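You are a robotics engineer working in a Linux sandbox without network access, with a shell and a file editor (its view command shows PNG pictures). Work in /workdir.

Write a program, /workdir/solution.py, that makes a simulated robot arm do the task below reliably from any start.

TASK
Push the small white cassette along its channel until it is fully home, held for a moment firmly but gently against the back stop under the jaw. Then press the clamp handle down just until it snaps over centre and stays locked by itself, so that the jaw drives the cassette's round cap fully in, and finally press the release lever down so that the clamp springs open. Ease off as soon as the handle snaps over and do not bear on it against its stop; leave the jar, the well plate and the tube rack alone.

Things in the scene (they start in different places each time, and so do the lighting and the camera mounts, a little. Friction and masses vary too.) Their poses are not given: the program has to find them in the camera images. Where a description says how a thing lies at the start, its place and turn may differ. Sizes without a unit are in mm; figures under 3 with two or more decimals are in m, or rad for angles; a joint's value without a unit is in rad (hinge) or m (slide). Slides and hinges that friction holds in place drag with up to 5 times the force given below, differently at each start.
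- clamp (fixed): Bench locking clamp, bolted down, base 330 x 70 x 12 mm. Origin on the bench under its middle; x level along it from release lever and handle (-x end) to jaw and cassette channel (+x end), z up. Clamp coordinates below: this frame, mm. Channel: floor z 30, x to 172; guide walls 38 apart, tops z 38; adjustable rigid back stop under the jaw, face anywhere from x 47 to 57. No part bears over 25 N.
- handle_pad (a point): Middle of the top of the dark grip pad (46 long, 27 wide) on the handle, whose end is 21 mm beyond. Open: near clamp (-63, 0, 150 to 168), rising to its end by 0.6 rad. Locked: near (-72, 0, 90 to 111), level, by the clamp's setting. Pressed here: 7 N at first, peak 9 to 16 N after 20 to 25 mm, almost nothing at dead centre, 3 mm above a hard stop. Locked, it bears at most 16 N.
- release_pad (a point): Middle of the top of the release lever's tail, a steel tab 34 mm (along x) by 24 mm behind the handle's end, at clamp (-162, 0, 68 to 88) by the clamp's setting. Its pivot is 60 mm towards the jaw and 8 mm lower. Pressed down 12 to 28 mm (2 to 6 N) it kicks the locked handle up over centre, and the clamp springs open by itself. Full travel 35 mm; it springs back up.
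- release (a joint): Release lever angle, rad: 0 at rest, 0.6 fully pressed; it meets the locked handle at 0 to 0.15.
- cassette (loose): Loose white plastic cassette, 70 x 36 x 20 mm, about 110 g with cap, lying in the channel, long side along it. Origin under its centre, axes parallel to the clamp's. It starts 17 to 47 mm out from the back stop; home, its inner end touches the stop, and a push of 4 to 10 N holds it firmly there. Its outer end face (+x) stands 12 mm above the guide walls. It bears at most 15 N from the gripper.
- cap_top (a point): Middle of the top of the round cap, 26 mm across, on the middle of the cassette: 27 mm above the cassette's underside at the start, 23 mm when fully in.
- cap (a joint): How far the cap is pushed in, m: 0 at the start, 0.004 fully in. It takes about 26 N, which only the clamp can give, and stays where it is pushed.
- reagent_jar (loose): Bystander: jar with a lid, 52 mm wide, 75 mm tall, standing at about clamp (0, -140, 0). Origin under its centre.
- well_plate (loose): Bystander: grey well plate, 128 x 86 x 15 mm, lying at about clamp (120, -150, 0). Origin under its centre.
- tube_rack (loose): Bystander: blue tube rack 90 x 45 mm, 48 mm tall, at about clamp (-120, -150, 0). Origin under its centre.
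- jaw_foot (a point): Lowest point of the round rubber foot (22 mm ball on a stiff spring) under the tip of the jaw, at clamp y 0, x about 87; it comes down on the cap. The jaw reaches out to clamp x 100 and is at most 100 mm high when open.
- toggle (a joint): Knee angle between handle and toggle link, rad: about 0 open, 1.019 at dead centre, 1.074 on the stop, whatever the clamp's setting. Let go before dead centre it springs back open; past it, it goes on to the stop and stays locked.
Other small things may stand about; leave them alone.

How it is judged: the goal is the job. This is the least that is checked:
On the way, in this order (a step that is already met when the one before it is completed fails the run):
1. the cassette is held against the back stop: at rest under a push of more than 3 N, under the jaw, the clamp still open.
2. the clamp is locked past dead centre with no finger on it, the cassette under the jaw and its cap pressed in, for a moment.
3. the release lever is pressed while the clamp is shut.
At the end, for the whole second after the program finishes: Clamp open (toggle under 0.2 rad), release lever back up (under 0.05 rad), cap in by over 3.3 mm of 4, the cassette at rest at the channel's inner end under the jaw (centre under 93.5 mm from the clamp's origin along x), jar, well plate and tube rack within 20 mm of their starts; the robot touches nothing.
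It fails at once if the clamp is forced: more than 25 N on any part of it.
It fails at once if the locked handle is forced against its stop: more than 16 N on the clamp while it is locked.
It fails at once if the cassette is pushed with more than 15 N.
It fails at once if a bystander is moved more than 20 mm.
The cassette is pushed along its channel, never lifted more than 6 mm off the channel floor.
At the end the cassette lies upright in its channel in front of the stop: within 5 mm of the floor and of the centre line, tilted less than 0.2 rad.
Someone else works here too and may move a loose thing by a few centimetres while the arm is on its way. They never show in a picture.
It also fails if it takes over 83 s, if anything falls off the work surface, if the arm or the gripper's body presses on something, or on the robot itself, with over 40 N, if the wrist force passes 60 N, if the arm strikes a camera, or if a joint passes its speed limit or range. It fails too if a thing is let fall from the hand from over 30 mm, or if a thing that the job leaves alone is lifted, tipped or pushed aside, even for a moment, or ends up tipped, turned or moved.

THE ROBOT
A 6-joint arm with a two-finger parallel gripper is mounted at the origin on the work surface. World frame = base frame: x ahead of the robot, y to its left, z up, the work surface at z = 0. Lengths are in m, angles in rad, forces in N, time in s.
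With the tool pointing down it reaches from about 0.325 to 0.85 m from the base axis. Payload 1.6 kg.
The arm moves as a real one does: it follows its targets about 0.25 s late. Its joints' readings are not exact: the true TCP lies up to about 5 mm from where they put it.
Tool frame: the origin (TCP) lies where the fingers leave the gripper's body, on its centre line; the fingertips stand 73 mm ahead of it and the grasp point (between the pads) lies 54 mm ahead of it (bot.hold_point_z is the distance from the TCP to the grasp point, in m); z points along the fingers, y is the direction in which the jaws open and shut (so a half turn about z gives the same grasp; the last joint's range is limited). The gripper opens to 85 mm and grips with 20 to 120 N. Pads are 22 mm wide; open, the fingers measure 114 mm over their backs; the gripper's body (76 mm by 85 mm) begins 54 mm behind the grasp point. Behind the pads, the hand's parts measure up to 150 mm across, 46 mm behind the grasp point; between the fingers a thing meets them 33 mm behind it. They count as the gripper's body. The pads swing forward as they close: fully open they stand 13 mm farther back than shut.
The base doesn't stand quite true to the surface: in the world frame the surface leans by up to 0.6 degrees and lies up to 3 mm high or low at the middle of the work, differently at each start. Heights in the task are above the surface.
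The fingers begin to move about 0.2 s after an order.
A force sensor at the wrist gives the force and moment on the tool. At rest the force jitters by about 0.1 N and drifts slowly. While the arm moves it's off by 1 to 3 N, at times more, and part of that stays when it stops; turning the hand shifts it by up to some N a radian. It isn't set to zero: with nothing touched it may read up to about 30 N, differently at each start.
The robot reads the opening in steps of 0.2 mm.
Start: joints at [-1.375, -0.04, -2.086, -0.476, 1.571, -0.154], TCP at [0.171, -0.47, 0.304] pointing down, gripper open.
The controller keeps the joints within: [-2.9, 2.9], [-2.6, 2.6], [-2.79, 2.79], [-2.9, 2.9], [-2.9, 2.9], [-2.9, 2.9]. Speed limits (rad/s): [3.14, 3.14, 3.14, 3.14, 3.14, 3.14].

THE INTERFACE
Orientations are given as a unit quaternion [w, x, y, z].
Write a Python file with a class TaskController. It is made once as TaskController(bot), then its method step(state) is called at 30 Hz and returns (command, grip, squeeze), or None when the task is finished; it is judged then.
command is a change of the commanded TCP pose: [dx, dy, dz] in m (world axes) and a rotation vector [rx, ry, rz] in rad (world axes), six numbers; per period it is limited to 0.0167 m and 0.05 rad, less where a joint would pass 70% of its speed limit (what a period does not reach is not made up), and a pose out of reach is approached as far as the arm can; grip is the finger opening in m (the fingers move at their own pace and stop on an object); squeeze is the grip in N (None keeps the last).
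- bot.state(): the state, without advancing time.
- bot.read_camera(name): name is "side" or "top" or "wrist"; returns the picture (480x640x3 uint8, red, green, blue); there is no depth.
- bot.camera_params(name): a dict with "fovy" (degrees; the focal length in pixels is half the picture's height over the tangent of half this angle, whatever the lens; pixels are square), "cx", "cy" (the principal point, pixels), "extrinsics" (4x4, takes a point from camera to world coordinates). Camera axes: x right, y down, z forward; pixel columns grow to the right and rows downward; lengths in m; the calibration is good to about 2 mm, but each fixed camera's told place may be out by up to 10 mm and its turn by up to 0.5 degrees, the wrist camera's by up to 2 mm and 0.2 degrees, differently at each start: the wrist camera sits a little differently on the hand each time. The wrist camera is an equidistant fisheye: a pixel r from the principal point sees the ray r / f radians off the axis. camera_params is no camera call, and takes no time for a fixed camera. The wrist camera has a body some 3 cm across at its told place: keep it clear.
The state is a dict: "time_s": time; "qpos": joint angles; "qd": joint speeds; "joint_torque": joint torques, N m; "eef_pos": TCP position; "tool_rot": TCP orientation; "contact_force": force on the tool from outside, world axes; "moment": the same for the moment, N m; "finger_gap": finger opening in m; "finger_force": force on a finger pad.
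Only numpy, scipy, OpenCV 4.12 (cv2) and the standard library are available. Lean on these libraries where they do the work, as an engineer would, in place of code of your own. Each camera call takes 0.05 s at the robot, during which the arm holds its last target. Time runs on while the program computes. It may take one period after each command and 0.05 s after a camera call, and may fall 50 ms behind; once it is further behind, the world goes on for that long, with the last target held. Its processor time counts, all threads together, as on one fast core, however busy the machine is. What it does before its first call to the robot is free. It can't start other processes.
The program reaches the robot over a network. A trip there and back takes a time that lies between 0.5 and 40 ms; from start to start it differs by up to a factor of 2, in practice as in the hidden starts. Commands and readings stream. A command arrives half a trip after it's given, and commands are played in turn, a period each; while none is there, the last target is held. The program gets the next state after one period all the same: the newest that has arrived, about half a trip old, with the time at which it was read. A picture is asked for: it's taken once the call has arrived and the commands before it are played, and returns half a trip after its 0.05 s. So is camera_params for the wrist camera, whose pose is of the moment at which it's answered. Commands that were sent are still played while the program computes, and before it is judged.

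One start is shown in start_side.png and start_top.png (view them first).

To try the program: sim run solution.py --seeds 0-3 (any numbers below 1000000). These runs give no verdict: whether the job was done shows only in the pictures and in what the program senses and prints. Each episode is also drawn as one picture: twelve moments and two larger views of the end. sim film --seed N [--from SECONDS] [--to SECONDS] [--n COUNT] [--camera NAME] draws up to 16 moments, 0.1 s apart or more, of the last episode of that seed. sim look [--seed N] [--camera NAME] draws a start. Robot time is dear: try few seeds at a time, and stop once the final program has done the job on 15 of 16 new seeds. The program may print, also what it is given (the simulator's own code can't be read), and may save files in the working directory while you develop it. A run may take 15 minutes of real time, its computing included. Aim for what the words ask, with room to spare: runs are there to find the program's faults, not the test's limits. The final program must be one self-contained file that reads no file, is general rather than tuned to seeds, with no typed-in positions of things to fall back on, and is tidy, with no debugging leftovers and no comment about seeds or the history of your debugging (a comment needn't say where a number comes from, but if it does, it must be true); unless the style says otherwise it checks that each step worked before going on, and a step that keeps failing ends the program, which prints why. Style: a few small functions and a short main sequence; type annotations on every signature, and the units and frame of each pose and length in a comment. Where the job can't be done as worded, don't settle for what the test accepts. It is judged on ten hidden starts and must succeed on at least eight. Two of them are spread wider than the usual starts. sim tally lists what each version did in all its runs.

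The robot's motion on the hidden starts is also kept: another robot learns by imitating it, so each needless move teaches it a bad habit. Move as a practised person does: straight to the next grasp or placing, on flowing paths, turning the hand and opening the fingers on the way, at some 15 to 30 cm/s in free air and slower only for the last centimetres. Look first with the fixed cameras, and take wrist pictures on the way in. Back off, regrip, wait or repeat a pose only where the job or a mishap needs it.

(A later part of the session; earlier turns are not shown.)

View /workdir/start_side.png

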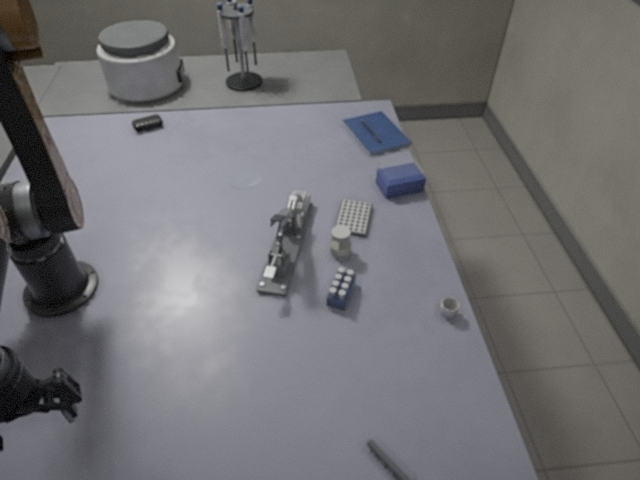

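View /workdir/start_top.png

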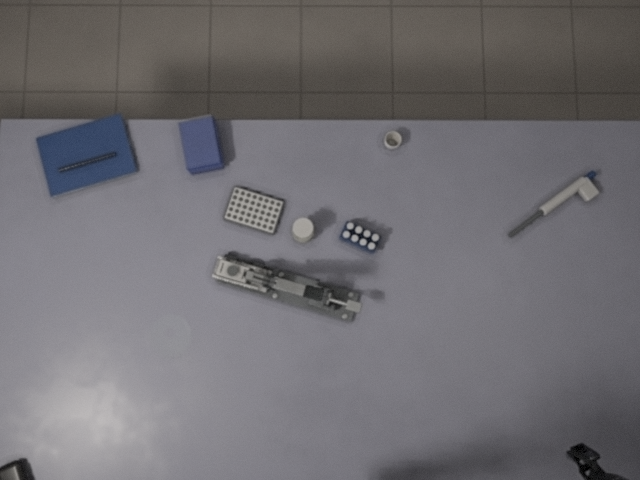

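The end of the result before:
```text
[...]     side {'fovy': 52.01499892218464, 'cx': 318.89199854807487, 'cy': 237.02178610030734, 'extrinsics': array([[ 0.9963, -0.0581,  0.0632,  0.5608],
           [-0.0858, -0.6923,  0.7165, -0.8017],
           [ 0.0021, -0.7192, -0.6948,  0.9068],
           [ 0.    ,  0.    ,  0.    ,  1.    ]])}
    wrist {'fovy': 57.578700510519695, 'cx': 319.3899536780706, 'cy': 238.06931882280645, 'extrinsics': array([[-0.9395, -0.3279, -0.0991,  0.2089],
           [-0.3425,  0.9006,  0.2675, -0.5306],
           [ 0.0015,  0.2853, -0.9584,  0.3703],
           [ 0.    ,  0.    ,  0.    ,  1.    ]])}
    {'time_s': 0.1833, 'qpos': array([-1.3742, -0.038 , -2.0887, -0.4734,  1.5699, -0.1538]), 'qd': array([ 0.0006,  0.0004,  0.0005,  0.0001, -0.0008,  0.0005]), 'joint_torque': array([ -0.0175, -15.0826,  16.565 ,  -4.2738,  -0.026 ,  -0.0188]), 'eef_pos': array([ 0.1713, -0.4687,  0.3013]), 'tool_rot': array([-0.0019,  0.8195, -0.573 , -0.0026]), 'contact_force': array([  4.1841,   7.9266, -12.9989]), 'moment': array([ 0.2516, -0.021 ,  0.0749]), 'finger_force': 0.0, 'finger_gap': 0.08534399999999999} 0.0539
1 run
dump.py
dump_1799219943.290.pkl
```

```bash
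cd /workdir; mv dev/dump_*.pkl dev/d0.pkl; cat > dev/survey.py <<'E'
import numpy as np, pickle
from scipy.spatial.transform import Rotation as Ro
def bp(p,uv,z):
    f=240/np.tan(np.radians(p['fovy'])/2);E=p['extrinsics']
    d=E[:3,:3]@[(uv[0]-p['cx'])/f,(uv[1]-p['cy'])/f,1];return E[:3,3]+d*(z-E[2,3])/d[2]
class TaskController:
    def __init__(s,bot):
        s.bot=bot; s.g=s.main(); s.st=bot.state(); s.log=[]; s.pics=[]
    def step(s,st):
        s.st=st; s.log.append((st,getattr(s,'p',None)))
        return next(s.g,None)
    def go(s,p,R,T,wait=0.6):
        p0=s.p.copy();R0=s.R;w=(R*R0.inv()).as_rotvec();n=int(T*30);l=0
        for i in range(1,n+1):
            u=i/n;u=u**3*(10-15*u+6*u*u);d=u-l;l=u;s.p=s.p+(p-p0)*d
            yield np.r_[(p-p0)*d,w*d],0.0,20
        s.R=R
        for i in range(int(wait*30)): yield np.zeros(6),0.0,20
    def main(s):
        P=s.bot.camera_params('top')
        a=bp(P,(273,247),.03);b=bp(P,(416,288),.012);ex=(a-b);ex[2]=0;ex/=np.linalg.norm(ex);ey=np.cross([0,0,1],ex);o=b+.165*ex;o[2]=0
        print(o,ex)
        s.p=s.st['eef_pos'].copy();s.R=Ro.from_quat(s.st['tool_rot'],scalar_first=True)
        R=Ro.from_matrix(np.c_[-ex,ey,[0,0,-1]])
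        for (x,y,z,T) in[(-.12,.1,.32,2.5),(-.08,0,.32,1),(.05,0,.3,1),(.19,0,.28,1),(.2,0,.18,1),(.2,.06,.18,1),(.2,.08,.28,1),(.05,.09,.28,1.2)]:
            yield from s.go(o+x*ex+y*ey+[0,0,z],R,T)
            s.pics.append((s.bot.read_camera('wrist'),s.bot.camera_params('wrist'),s.bot.state()))
        pickle.dump((s.pics,s.log,o,ex),open('/workdir/dev/survey.pkl','wb'))
E
sim run dev/survey.py --seeds 0; python3 -c "
import cv2,pickle,numpy as np
P=pickle.load(open('dev/survey.pkl','rb'))[0]
I=[p[0][...,::-1] for p in P]
cv2.imwrite('z.png',np.vstack([np.hstack(I[0:3]),np.hstack(I[3:6]),np.hstack(I[6:8]+[I[0]*0])]))"
```

View /workdir/z.png

```text
seed 0: ran (16.37 s)
  peaks (forces smoothed over 0.04 s; joint_speed as a share of its limit): {'wrist_N': 1.45, 'joint_speed': 0.37}
  printed:
    [ 0.5920771  -0.06636235  0.        ] [0.28196256 0.95942541 0.        ]
seed 0 drawn, picture: /workdir/pics/film_2_0.png
1 run
```

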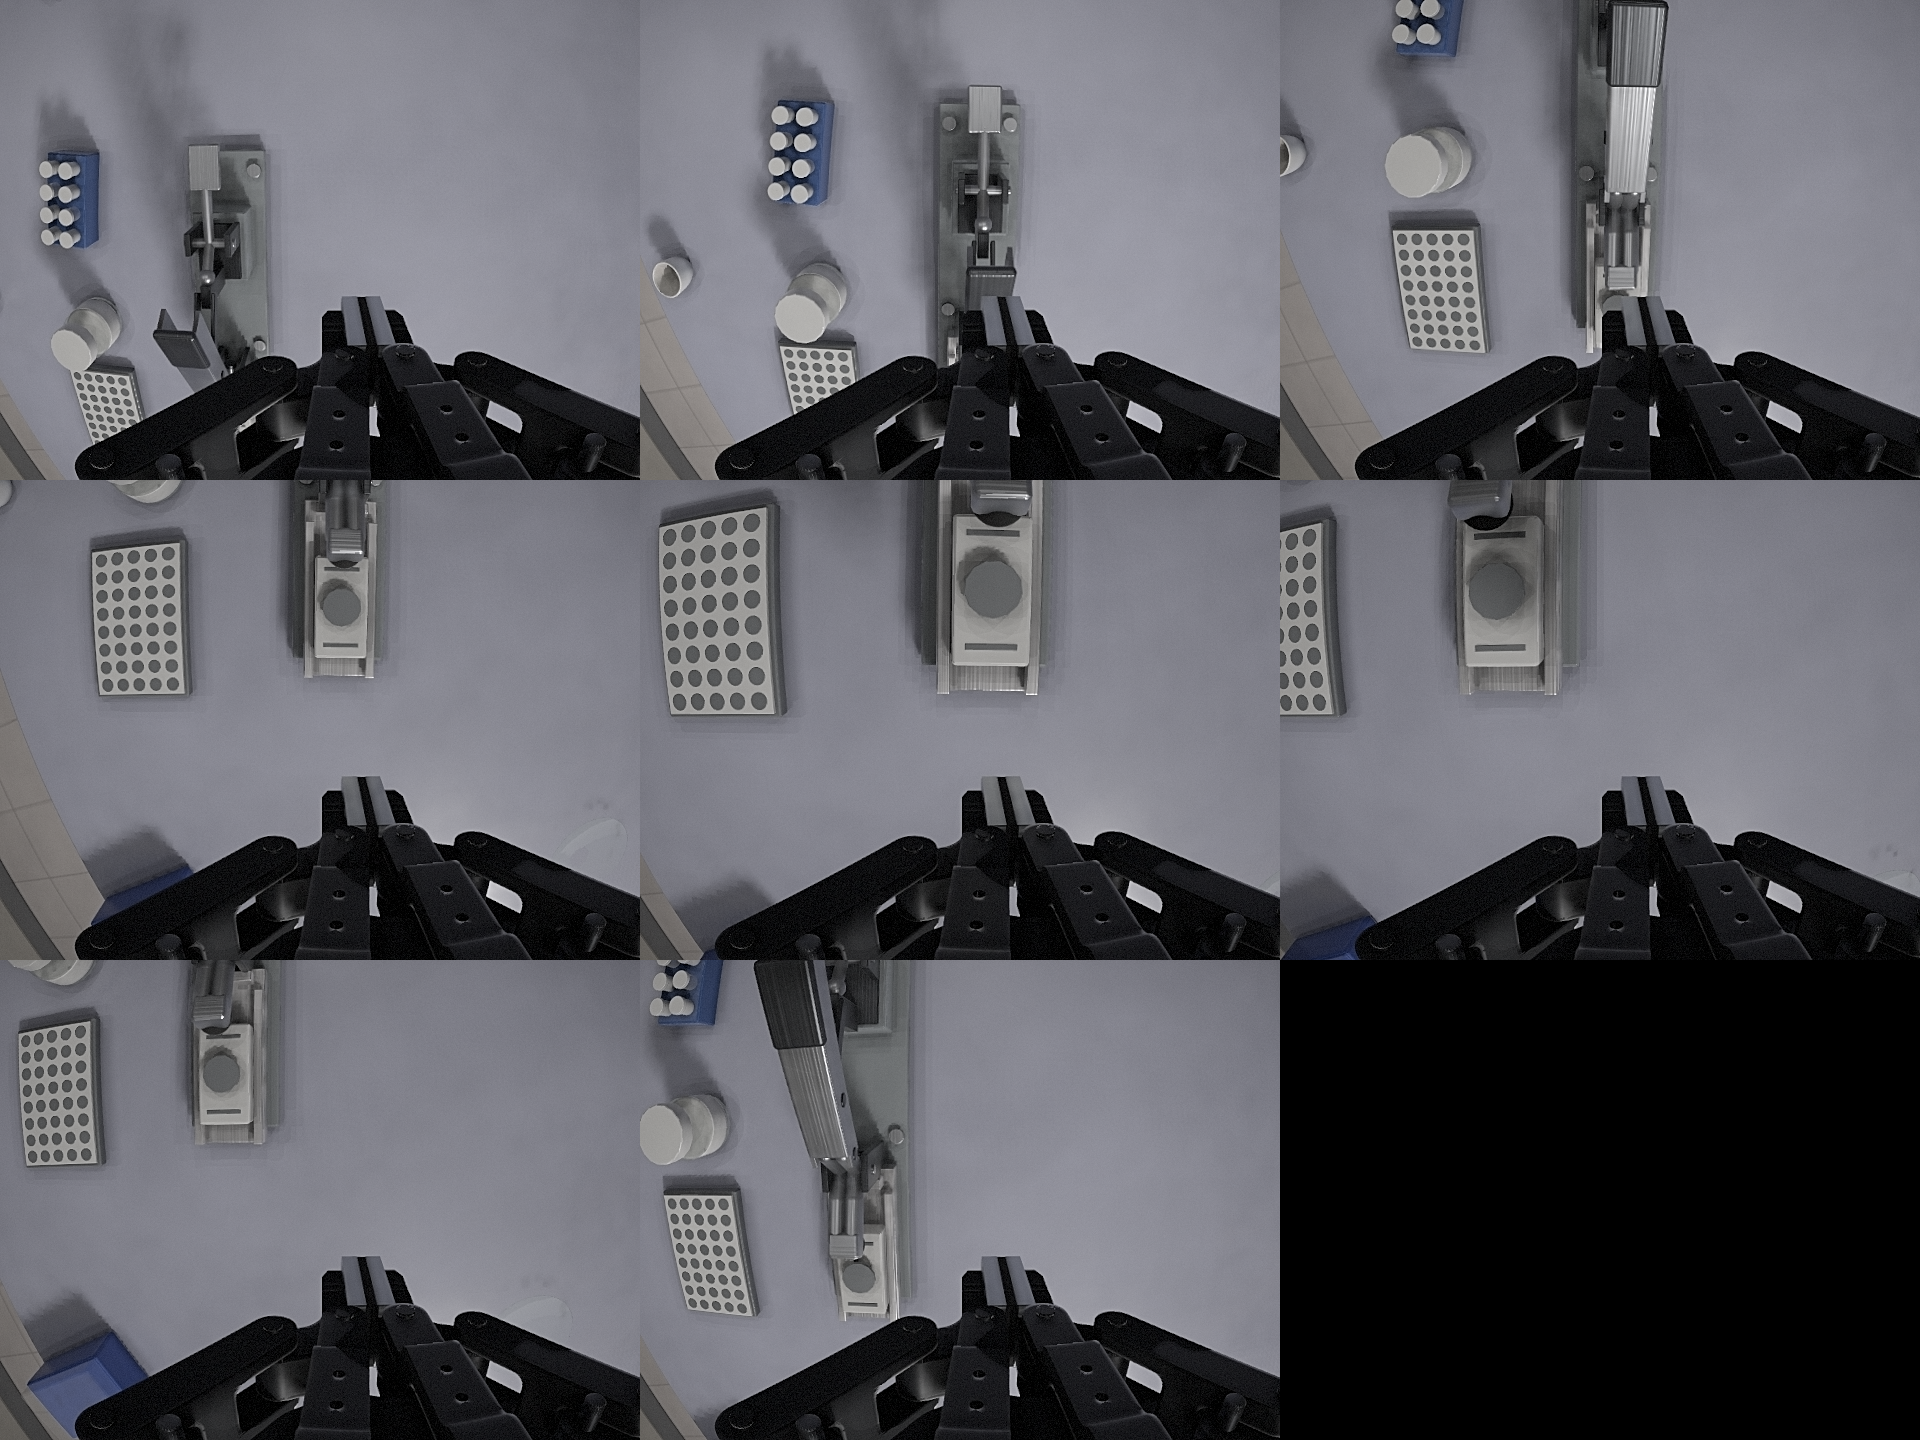

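```bash
cd /workdir; cat > dev/geo.py <<'E'
import numpy as np,cv2,pickle
from scipy.spatial.transform import Rotation as Ro
np.set_printoptions(precision=4,suppress=True,linewidth=160)
def proj(p,X,fish=True):
    f=240/np.tan(np.radians(p['fovy'])/2);E=p['extrinsics'];c=(X-E[:3,3])@E[:3,:3]
    r=np.hypot(c[...,0],c[...,1])+1e-12
    k=f*np.arctan2(r,c[...,2])/r if fish else f/c[...,2]
    return np.stack([p['cx']+k*c[...,0],p['cy']+k*c[...,1]],-1)
def rect(img,p,o,ex,z,xr,yr,s,fish=True,grid=True):
    ey=np.cross([0,0,1],ex)
    x,y=np.meshgrid(np.arange(xr[0],xr[1],1/s),np.arange(yr[1],yr[0],-1/s))
    X=o+(x[...,None]*ex+y[...,None]*ey+[0,0,z])/1000
    uv=proj(p,X,fish).astype(np.float32);r=cv2.remap(img[...,::-1].copy(),uv,None,cv2.INTER_CUBIC)
    if grid:
      for a in range(xr[0],xr[1],10):
        u=int((a-xr[0])*s);cv2.line(r,(u,0),(u,8),(0,255,255));cv2.putText(r,str(a),(u-8,20),0,.33,(0,255,255))
      for a in range(yr[0],yr[1],10):
        v=int((yr[1]-a)*s);cv2.line(r,(0,v),(8,v),(0,255,255));cv2.putText(r,str(a),(10,v+4),0,.33,(0,255,255))
    return r
E
python3 -c "
import sys;sys.path.insert(0,'dev')
from geo import *
P,L,o,ex=pickle.load(open('dev/survey.pkl','rb'))
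for im,p,st in P:
  R=Ro.from_quat(st['tool_rot'],scalar_first=True).as_matrix();E=p['extrinsics']
  print(R.T@(E[:3,3]-st['eef_pos']),Ro.from_matrix(R.T@E[:3,:3]).as_rotvec(),st['contact_force'],st['time_s'],st['finger_gap'])
cv2.imwrite('z.png',np.vstack([rect(P[i][0],P[i][1],o,ex,z,(-200,200),(-50,50),4) for i,z in[(0,12),(1,12),(2,12),(7,12)]]))
cv2.imwrite('z2.png',np.vstack([rect(P[i][0],P[i][1],o,ex,z,(40,200),(-30,40),8) for i,z in[(3,50),(4,50),(5,50)]]))
for st,p in L[75:135:2]:print(st['time_s'],st['eef_pos']-p,st['contact_force'])
"
```

View /workdir/z.png

View /workdir/z2.png

View /workdir/pics/film_2_0.png

```text
[ 0.0706 -0.0141 -0.0695] [-0.2231 -0.2208  1.5604] [  5.8105   6.8059 -13.5168] 3.1667 0.0
[ 0.0706 -0.0141 -0.0695] [-0.2231 -0.2208  1.5604] [  5.7326   6.6796 -13.0934] 4.8333 0.0
[ 0.0706 -0.0141 -0.0695] [-0.2231 -0.2208  1.5604] [  6.1014   6.952  -13.1952] 6.5 0.0
[ 0.0706 -0.0141 -0.0695] [-0.2231 -0.2209  1.5604] [  6.1887   6.9348 -13.058 ] 8.175 0.0
[ 0.0706 -0.0141 -0.0695] [-0.2231 -0.2208  1.5604] [  6.1229   6.5907 -12.8741] 9.85 0.0
[ 0.0706 -0.0141 -0.0695] [-0.2231 -0.2208  1.5604] [  5.8072   6.6269 -13.3972] 11.525 0.0
[ 0.0706 -0.0141 -0.0694] [-0.2231 -0.2208  1.5604] [  6.2077   6.813  -12.9665] 13.2 0.0
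[ 0.0706 -0.0141 -0.0695] [-0.2231 -0.2208  1.5604] [  5.9004   6.8117 -12.9749] 15.075 0.0
2.5 [-0.0043 -0.0041  0.0022] [  5.8742   6.8295 -13.3336]
2.5667 [-0.0026 -0.0027  0.0023] [  6.216    6.7194 -12.9379]
2.6333 [-0.0015 -0.0018  0.0024] [  5.9894   6.9126 -13.098 ]
2.7 [-0.0009 -0.0014  0.0025] [  6.0228   7.0359 -13.4625]
2.7667 [-0.0005 -0.0012  0.0025] [  6.1713   7.1089 -13.4652]
2.8333 [-0.0003 -0.0011  0.0025] [  6.0215   6.7555 -13.1814]
2.9 [-0.0002 -0.0011  0.0025] [  6.1312   6.5615 -13.2264]
2.9667 [-0.0001 -0.0011  0.0025] [  5.9108   6.8116 -12.9491]
3.0333 [-0.     -0.0011  0.0025] [  6.0383   6.553  -13.4394]
3.1 [-0.     -0.0011  0.0025] [  6.0987   6.9042 -13.2403]
3.2333 [-0.0003 -0.0011  0.0026] [  5.9995   6.5902 -13.6158]
3.3 [-0.002  -0.0012  0.0026] [  6.0642   6.7273 -13.3387]
3.3667 [-0.006  -0.0016  0.0026] [  5.7642   6.3366 -13.1331]
3.4333 [-0.0121 -0.0022  0.0025] [  5.5625   6.7057 -13.0894]
3.5 [-0.0196 -0.0028  0.0025] [  5.6327   7.1339 -13.3797]
3.5667 [-0.0276 -0.0036  0.0023] [  5.3844   6.1192 -13.1917]
3.6333 [-0.0349 -0.0046  0.0024] [  4.8746   6.521  -14.2857]
3.7 [-0.0404 -0.0054  0.0026] [  5.4388   6.4048 -12.9489]
3.7667 [-0.0436 -0.0059  0.0027] [  5.7039   6.28   -12.8359]
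3.8333 [-0.044  -0.0061  0.0028] [  6.1263   6.475  -12.7778]
3.9 [-0.0415 -0.006   0.0031] [  6.0666   6.2639 -14.1031]
3.9667 [-0.0364 -0.0055  0.0034] [  5.8401   6.6431 -13.5349]
4.0333 [-0.0293 -0.0043  0.0033] [  5.5292   6.8988 -12.6128]
4.1 [-0.0215 -0.0035  0.0032] [  6.5268   6.2853 -13.1651]
4.1667 [-0.0141 -0.0027  0.003 ] [  6.1654   6.0924 -13.2146]
4.2333 [-0.0086 -0.002   0.0029] [  6.5033   6.206  -12.9612]
4.3 [-0.0051 -0.0016  0.0027] [  6.3964   6.7018 -13.1325]
4.3667 [-0.0029 -0.0013  0.0027] [  5.6912   6.8666 -13.6459]
4.4333 [-0.0016 -0.0012  0.0027] [  5.7454   7.0127 -13.3046]
4.5 [-0.0009 -0.0011  0.0027] [  6.1263   6.7542 -13.1394]
```

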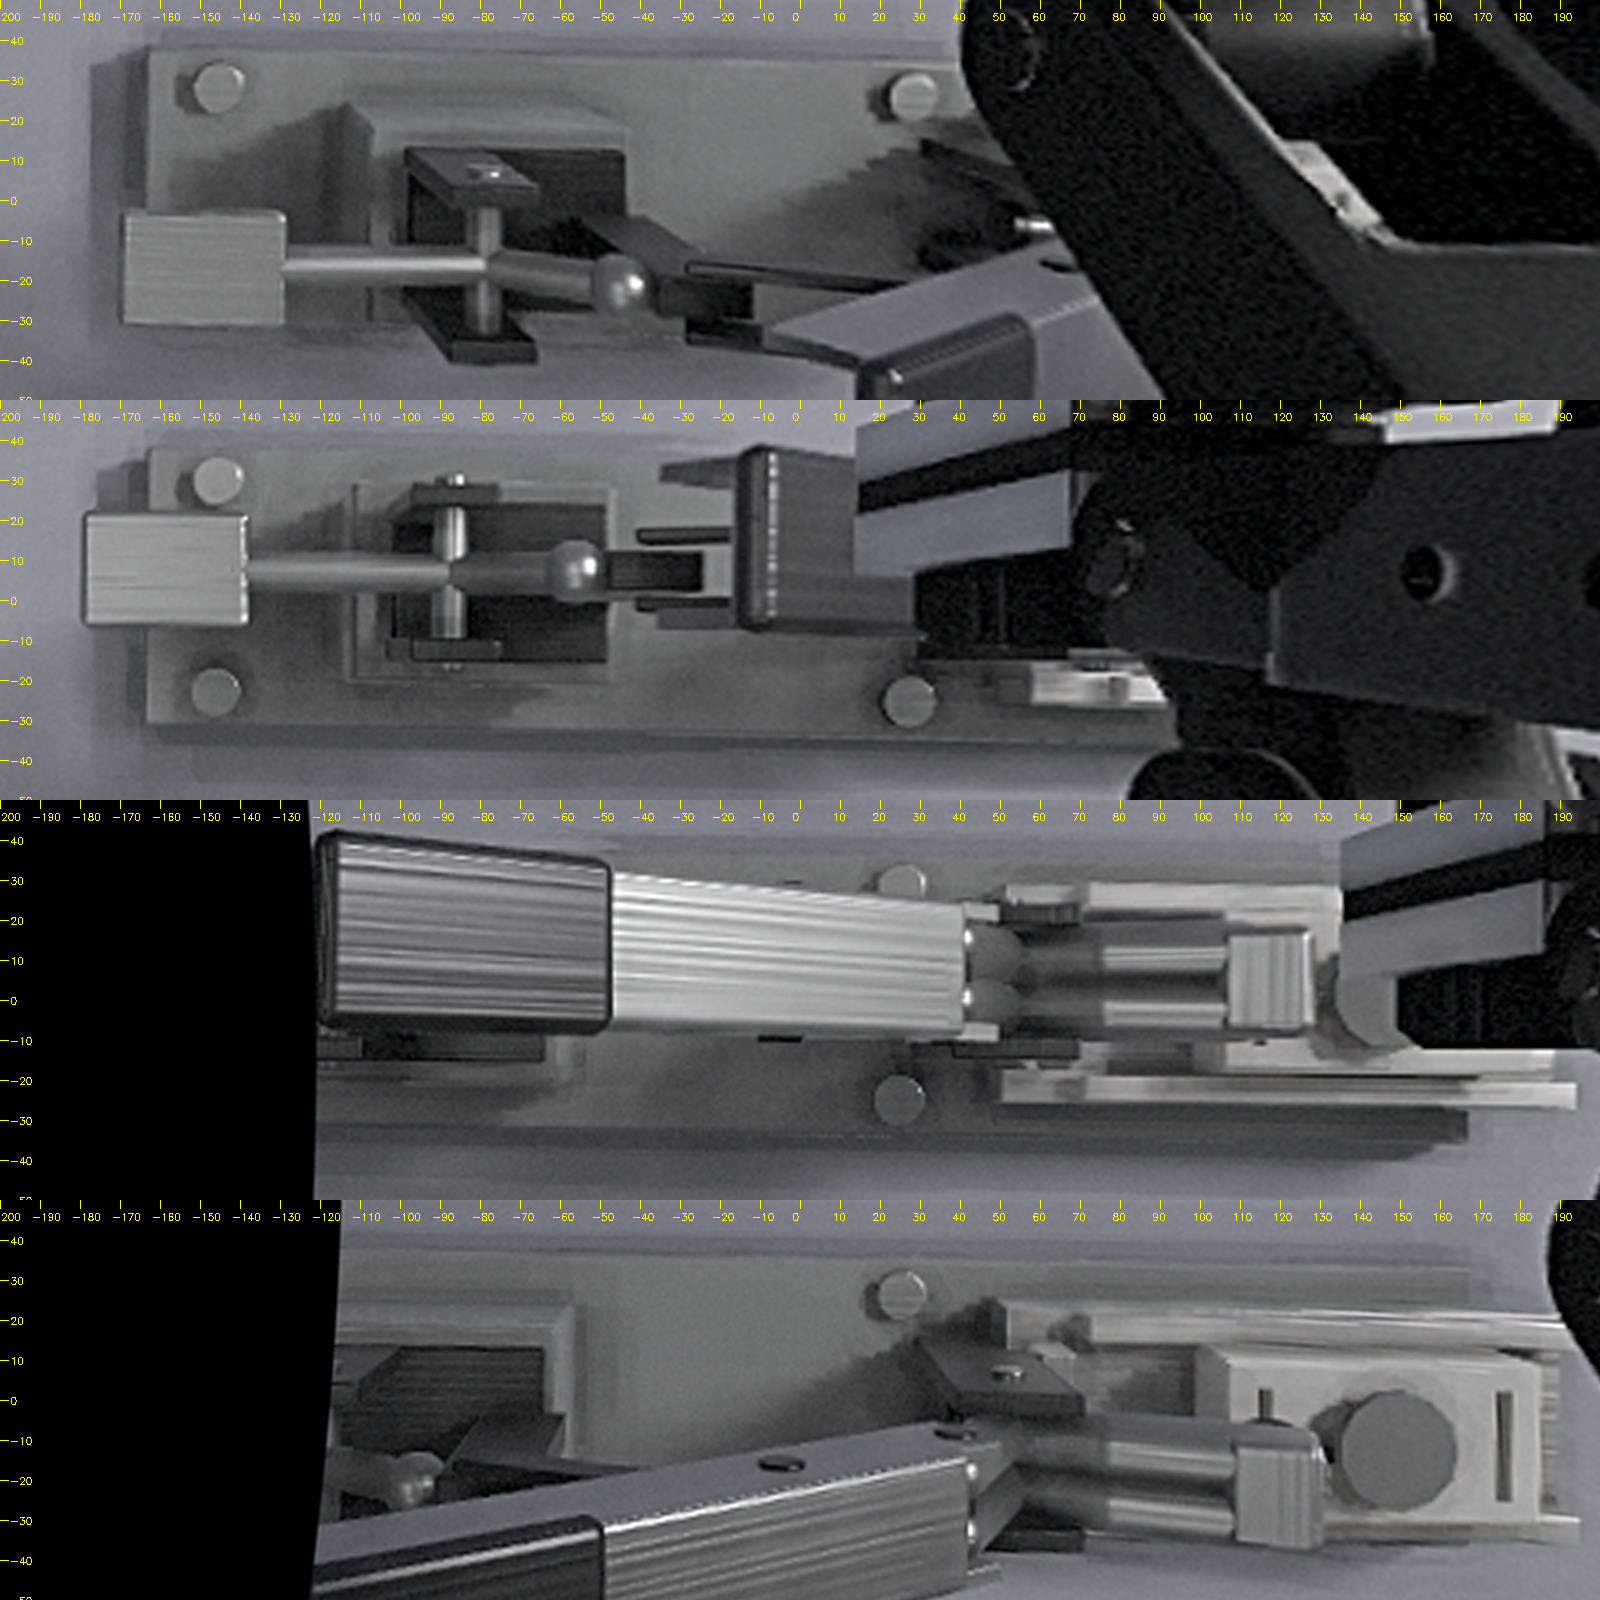

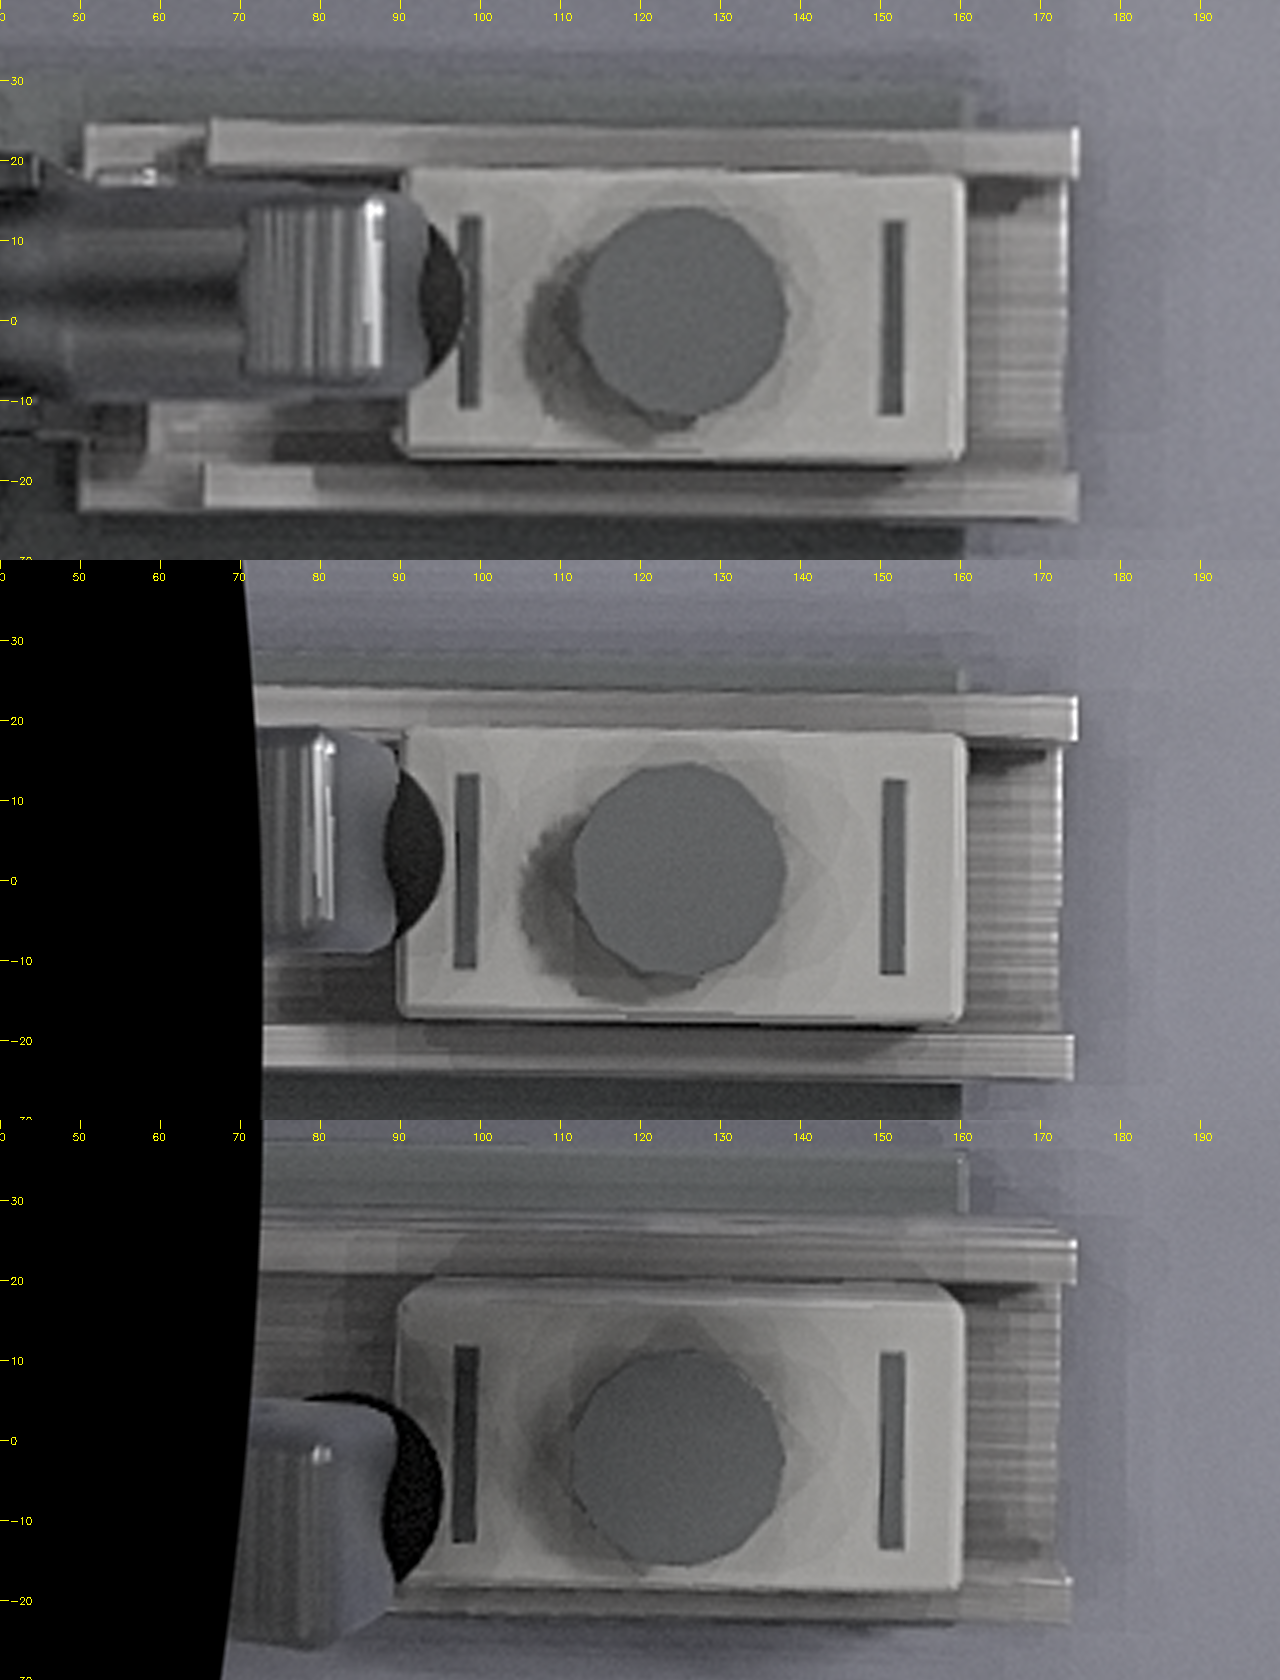

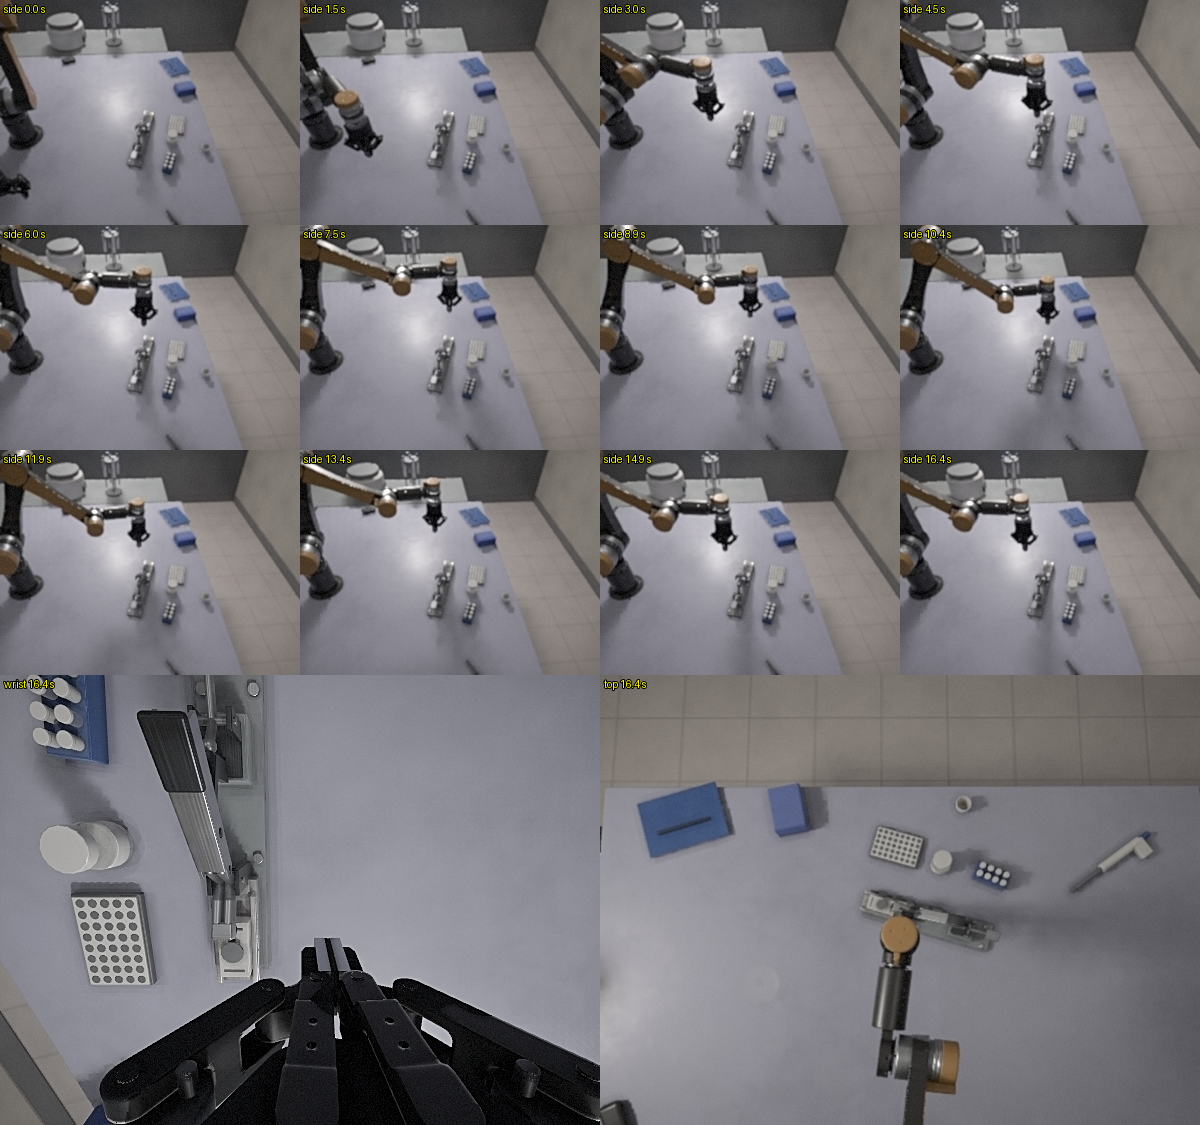

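```bash
cd /workdir; mkdir -p dev/top; for s in $(seq 100 123); do f=$(sim look --seed $s --camera top | sed 's/picture: //'); mv $f dev/top/$s.png; done; for i in 1 2 3 4 5 6; do cp pics/look_$i.png dev/top/00$((i-1)).png; done
cat > dev/t1.py <<'E'
import sys,glob;sys.path.insert(0,'dev')
from geo import *
d=pickle.load(open('dev/d0.pkl','rb'));p=d['top'][1]
out=[]
for f in sorted(glob.glob('dev/top/*.png')):
    im=cv2.imread(f)[150:380,180:480]
    g=cv2.GaussianBlur(im.astype(np.float32),(0,0),1.0)
    ch=(g[...,0]-g[...,1])/(g.mean(2)+10)
    out.append(np.hstack([im]))
cv2.imwrite('z.png',np.vstack([np.hstack(out[i:i+6]) for i in range(0,30,6)]))
E
python3 dev/t1.py
```

View /workdir/z.png

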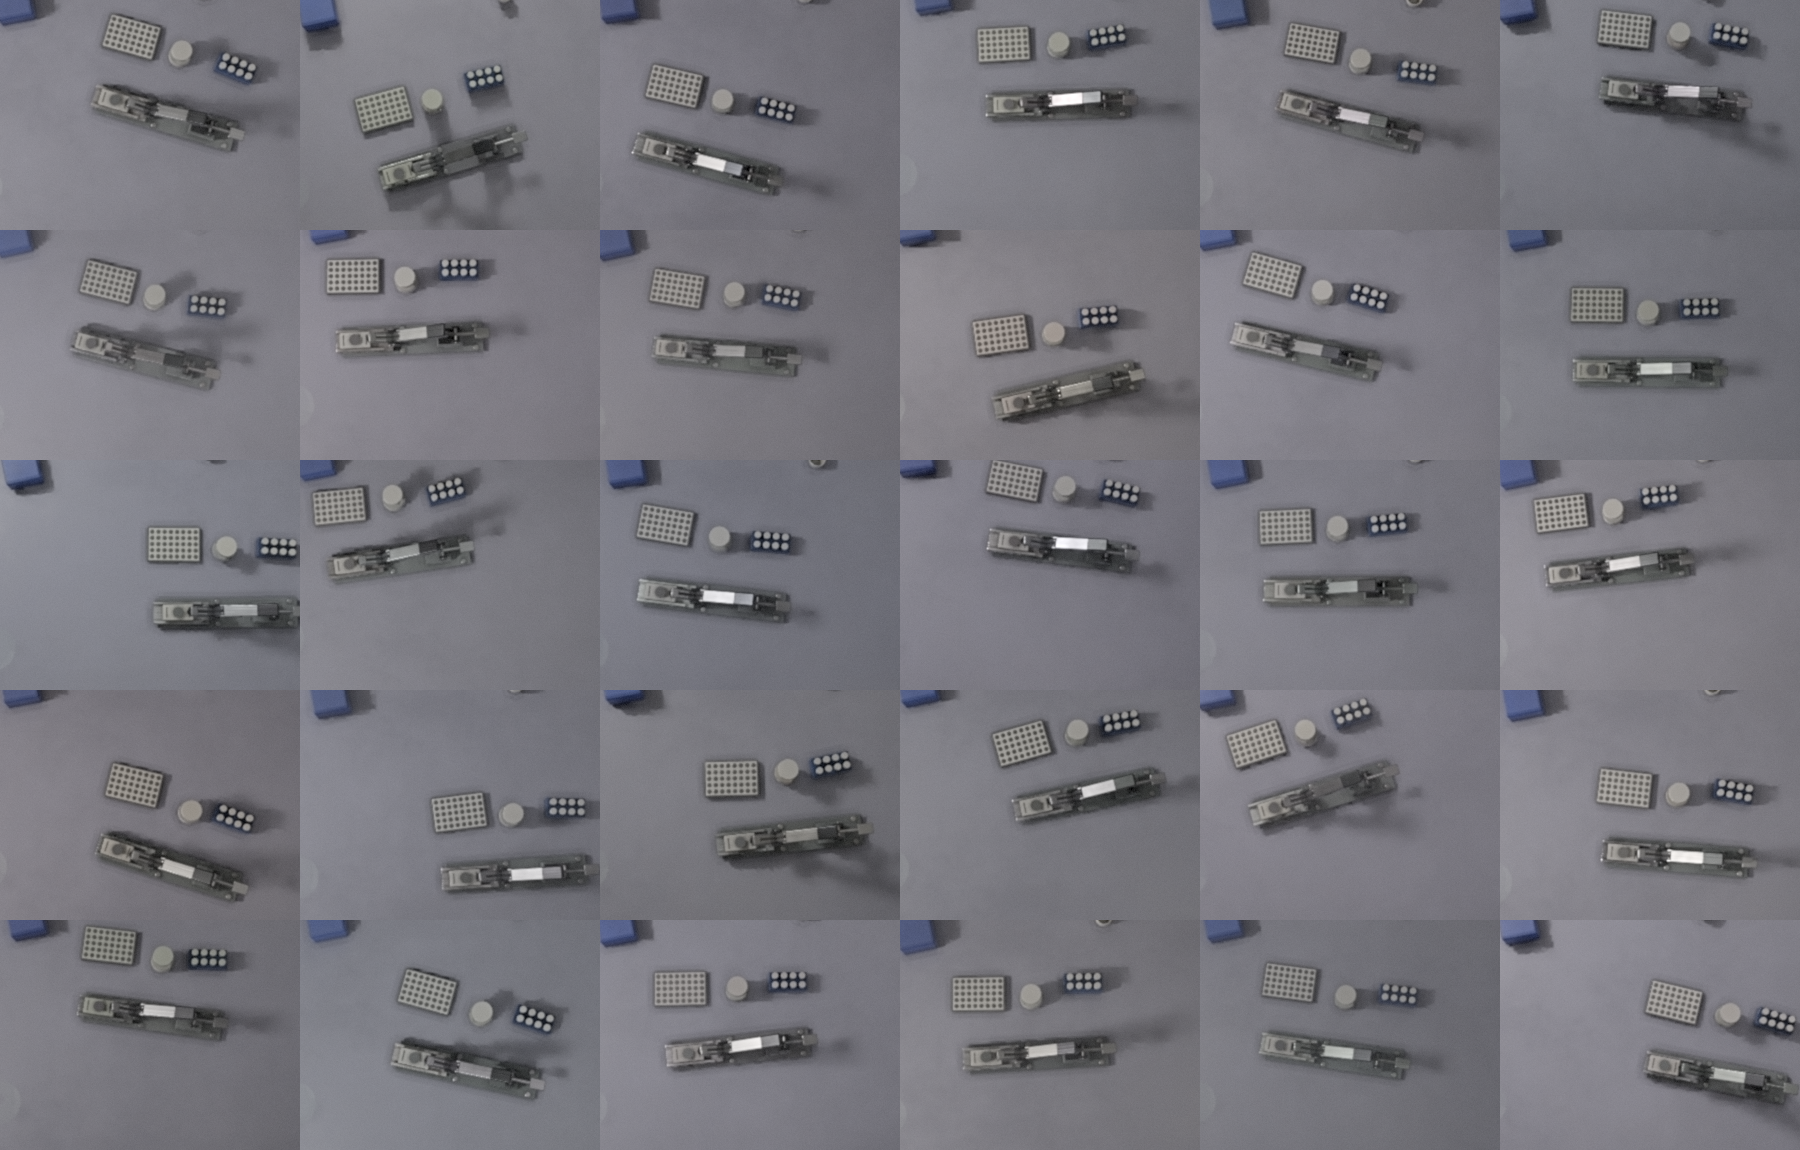

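```bash
cd /workdir; cat > dev/t1.py <<'E'
import sys,glob;sys.path.insert(0,'dev')
from geo import *
out=[]
for f in sorted(glob.glob('dev/top/*.png'))[::2]:
    im=cv2.imread(f)[150:380,200:500]
    g=np.log(cv2.GaussianBlur(im.astype(np.float32),(0,0),1.0)+8)
    ch=g[...,1]-0.75*g[...,0]-.25*g[...,2];ch-=np.median(ch)
    L=g.mean(2);e=np.hypot(cv2.Sobel(L,-1,1,0),cv2.Sobel(L,-1,0,1))/8
    out.append(np.hstack([np.clip(60+ch*1800,0,255),np.clip(e*4000,0,255)]))
cv2.imwrite('z.png',np.vstack([np.hstack(out[i:i+3]) for i in range(0,15,3)]).astype(np.uint8))
P,L,o,ex=pickle.load(open('dev/survey.pkl','rb'))
out=[]
for i in (0,1,3):
    g=np.log(cv2.GaussianBlur(P[i][0][...,::-1].astype(np.float32),(0,0),1.0)+8)
    ch=g[...,1]-0.75*g[...,0]-.25*g[...,2];ch-=np.median(ch)
    out.append(np.clip(60+ch*1500,0,255))
cv2.imwrite('z2.png',np.hstack(out).astype(np.uint8))
E
python3 dev/t1.py
```

View /workdir/z.png

View /workdir/z2.png

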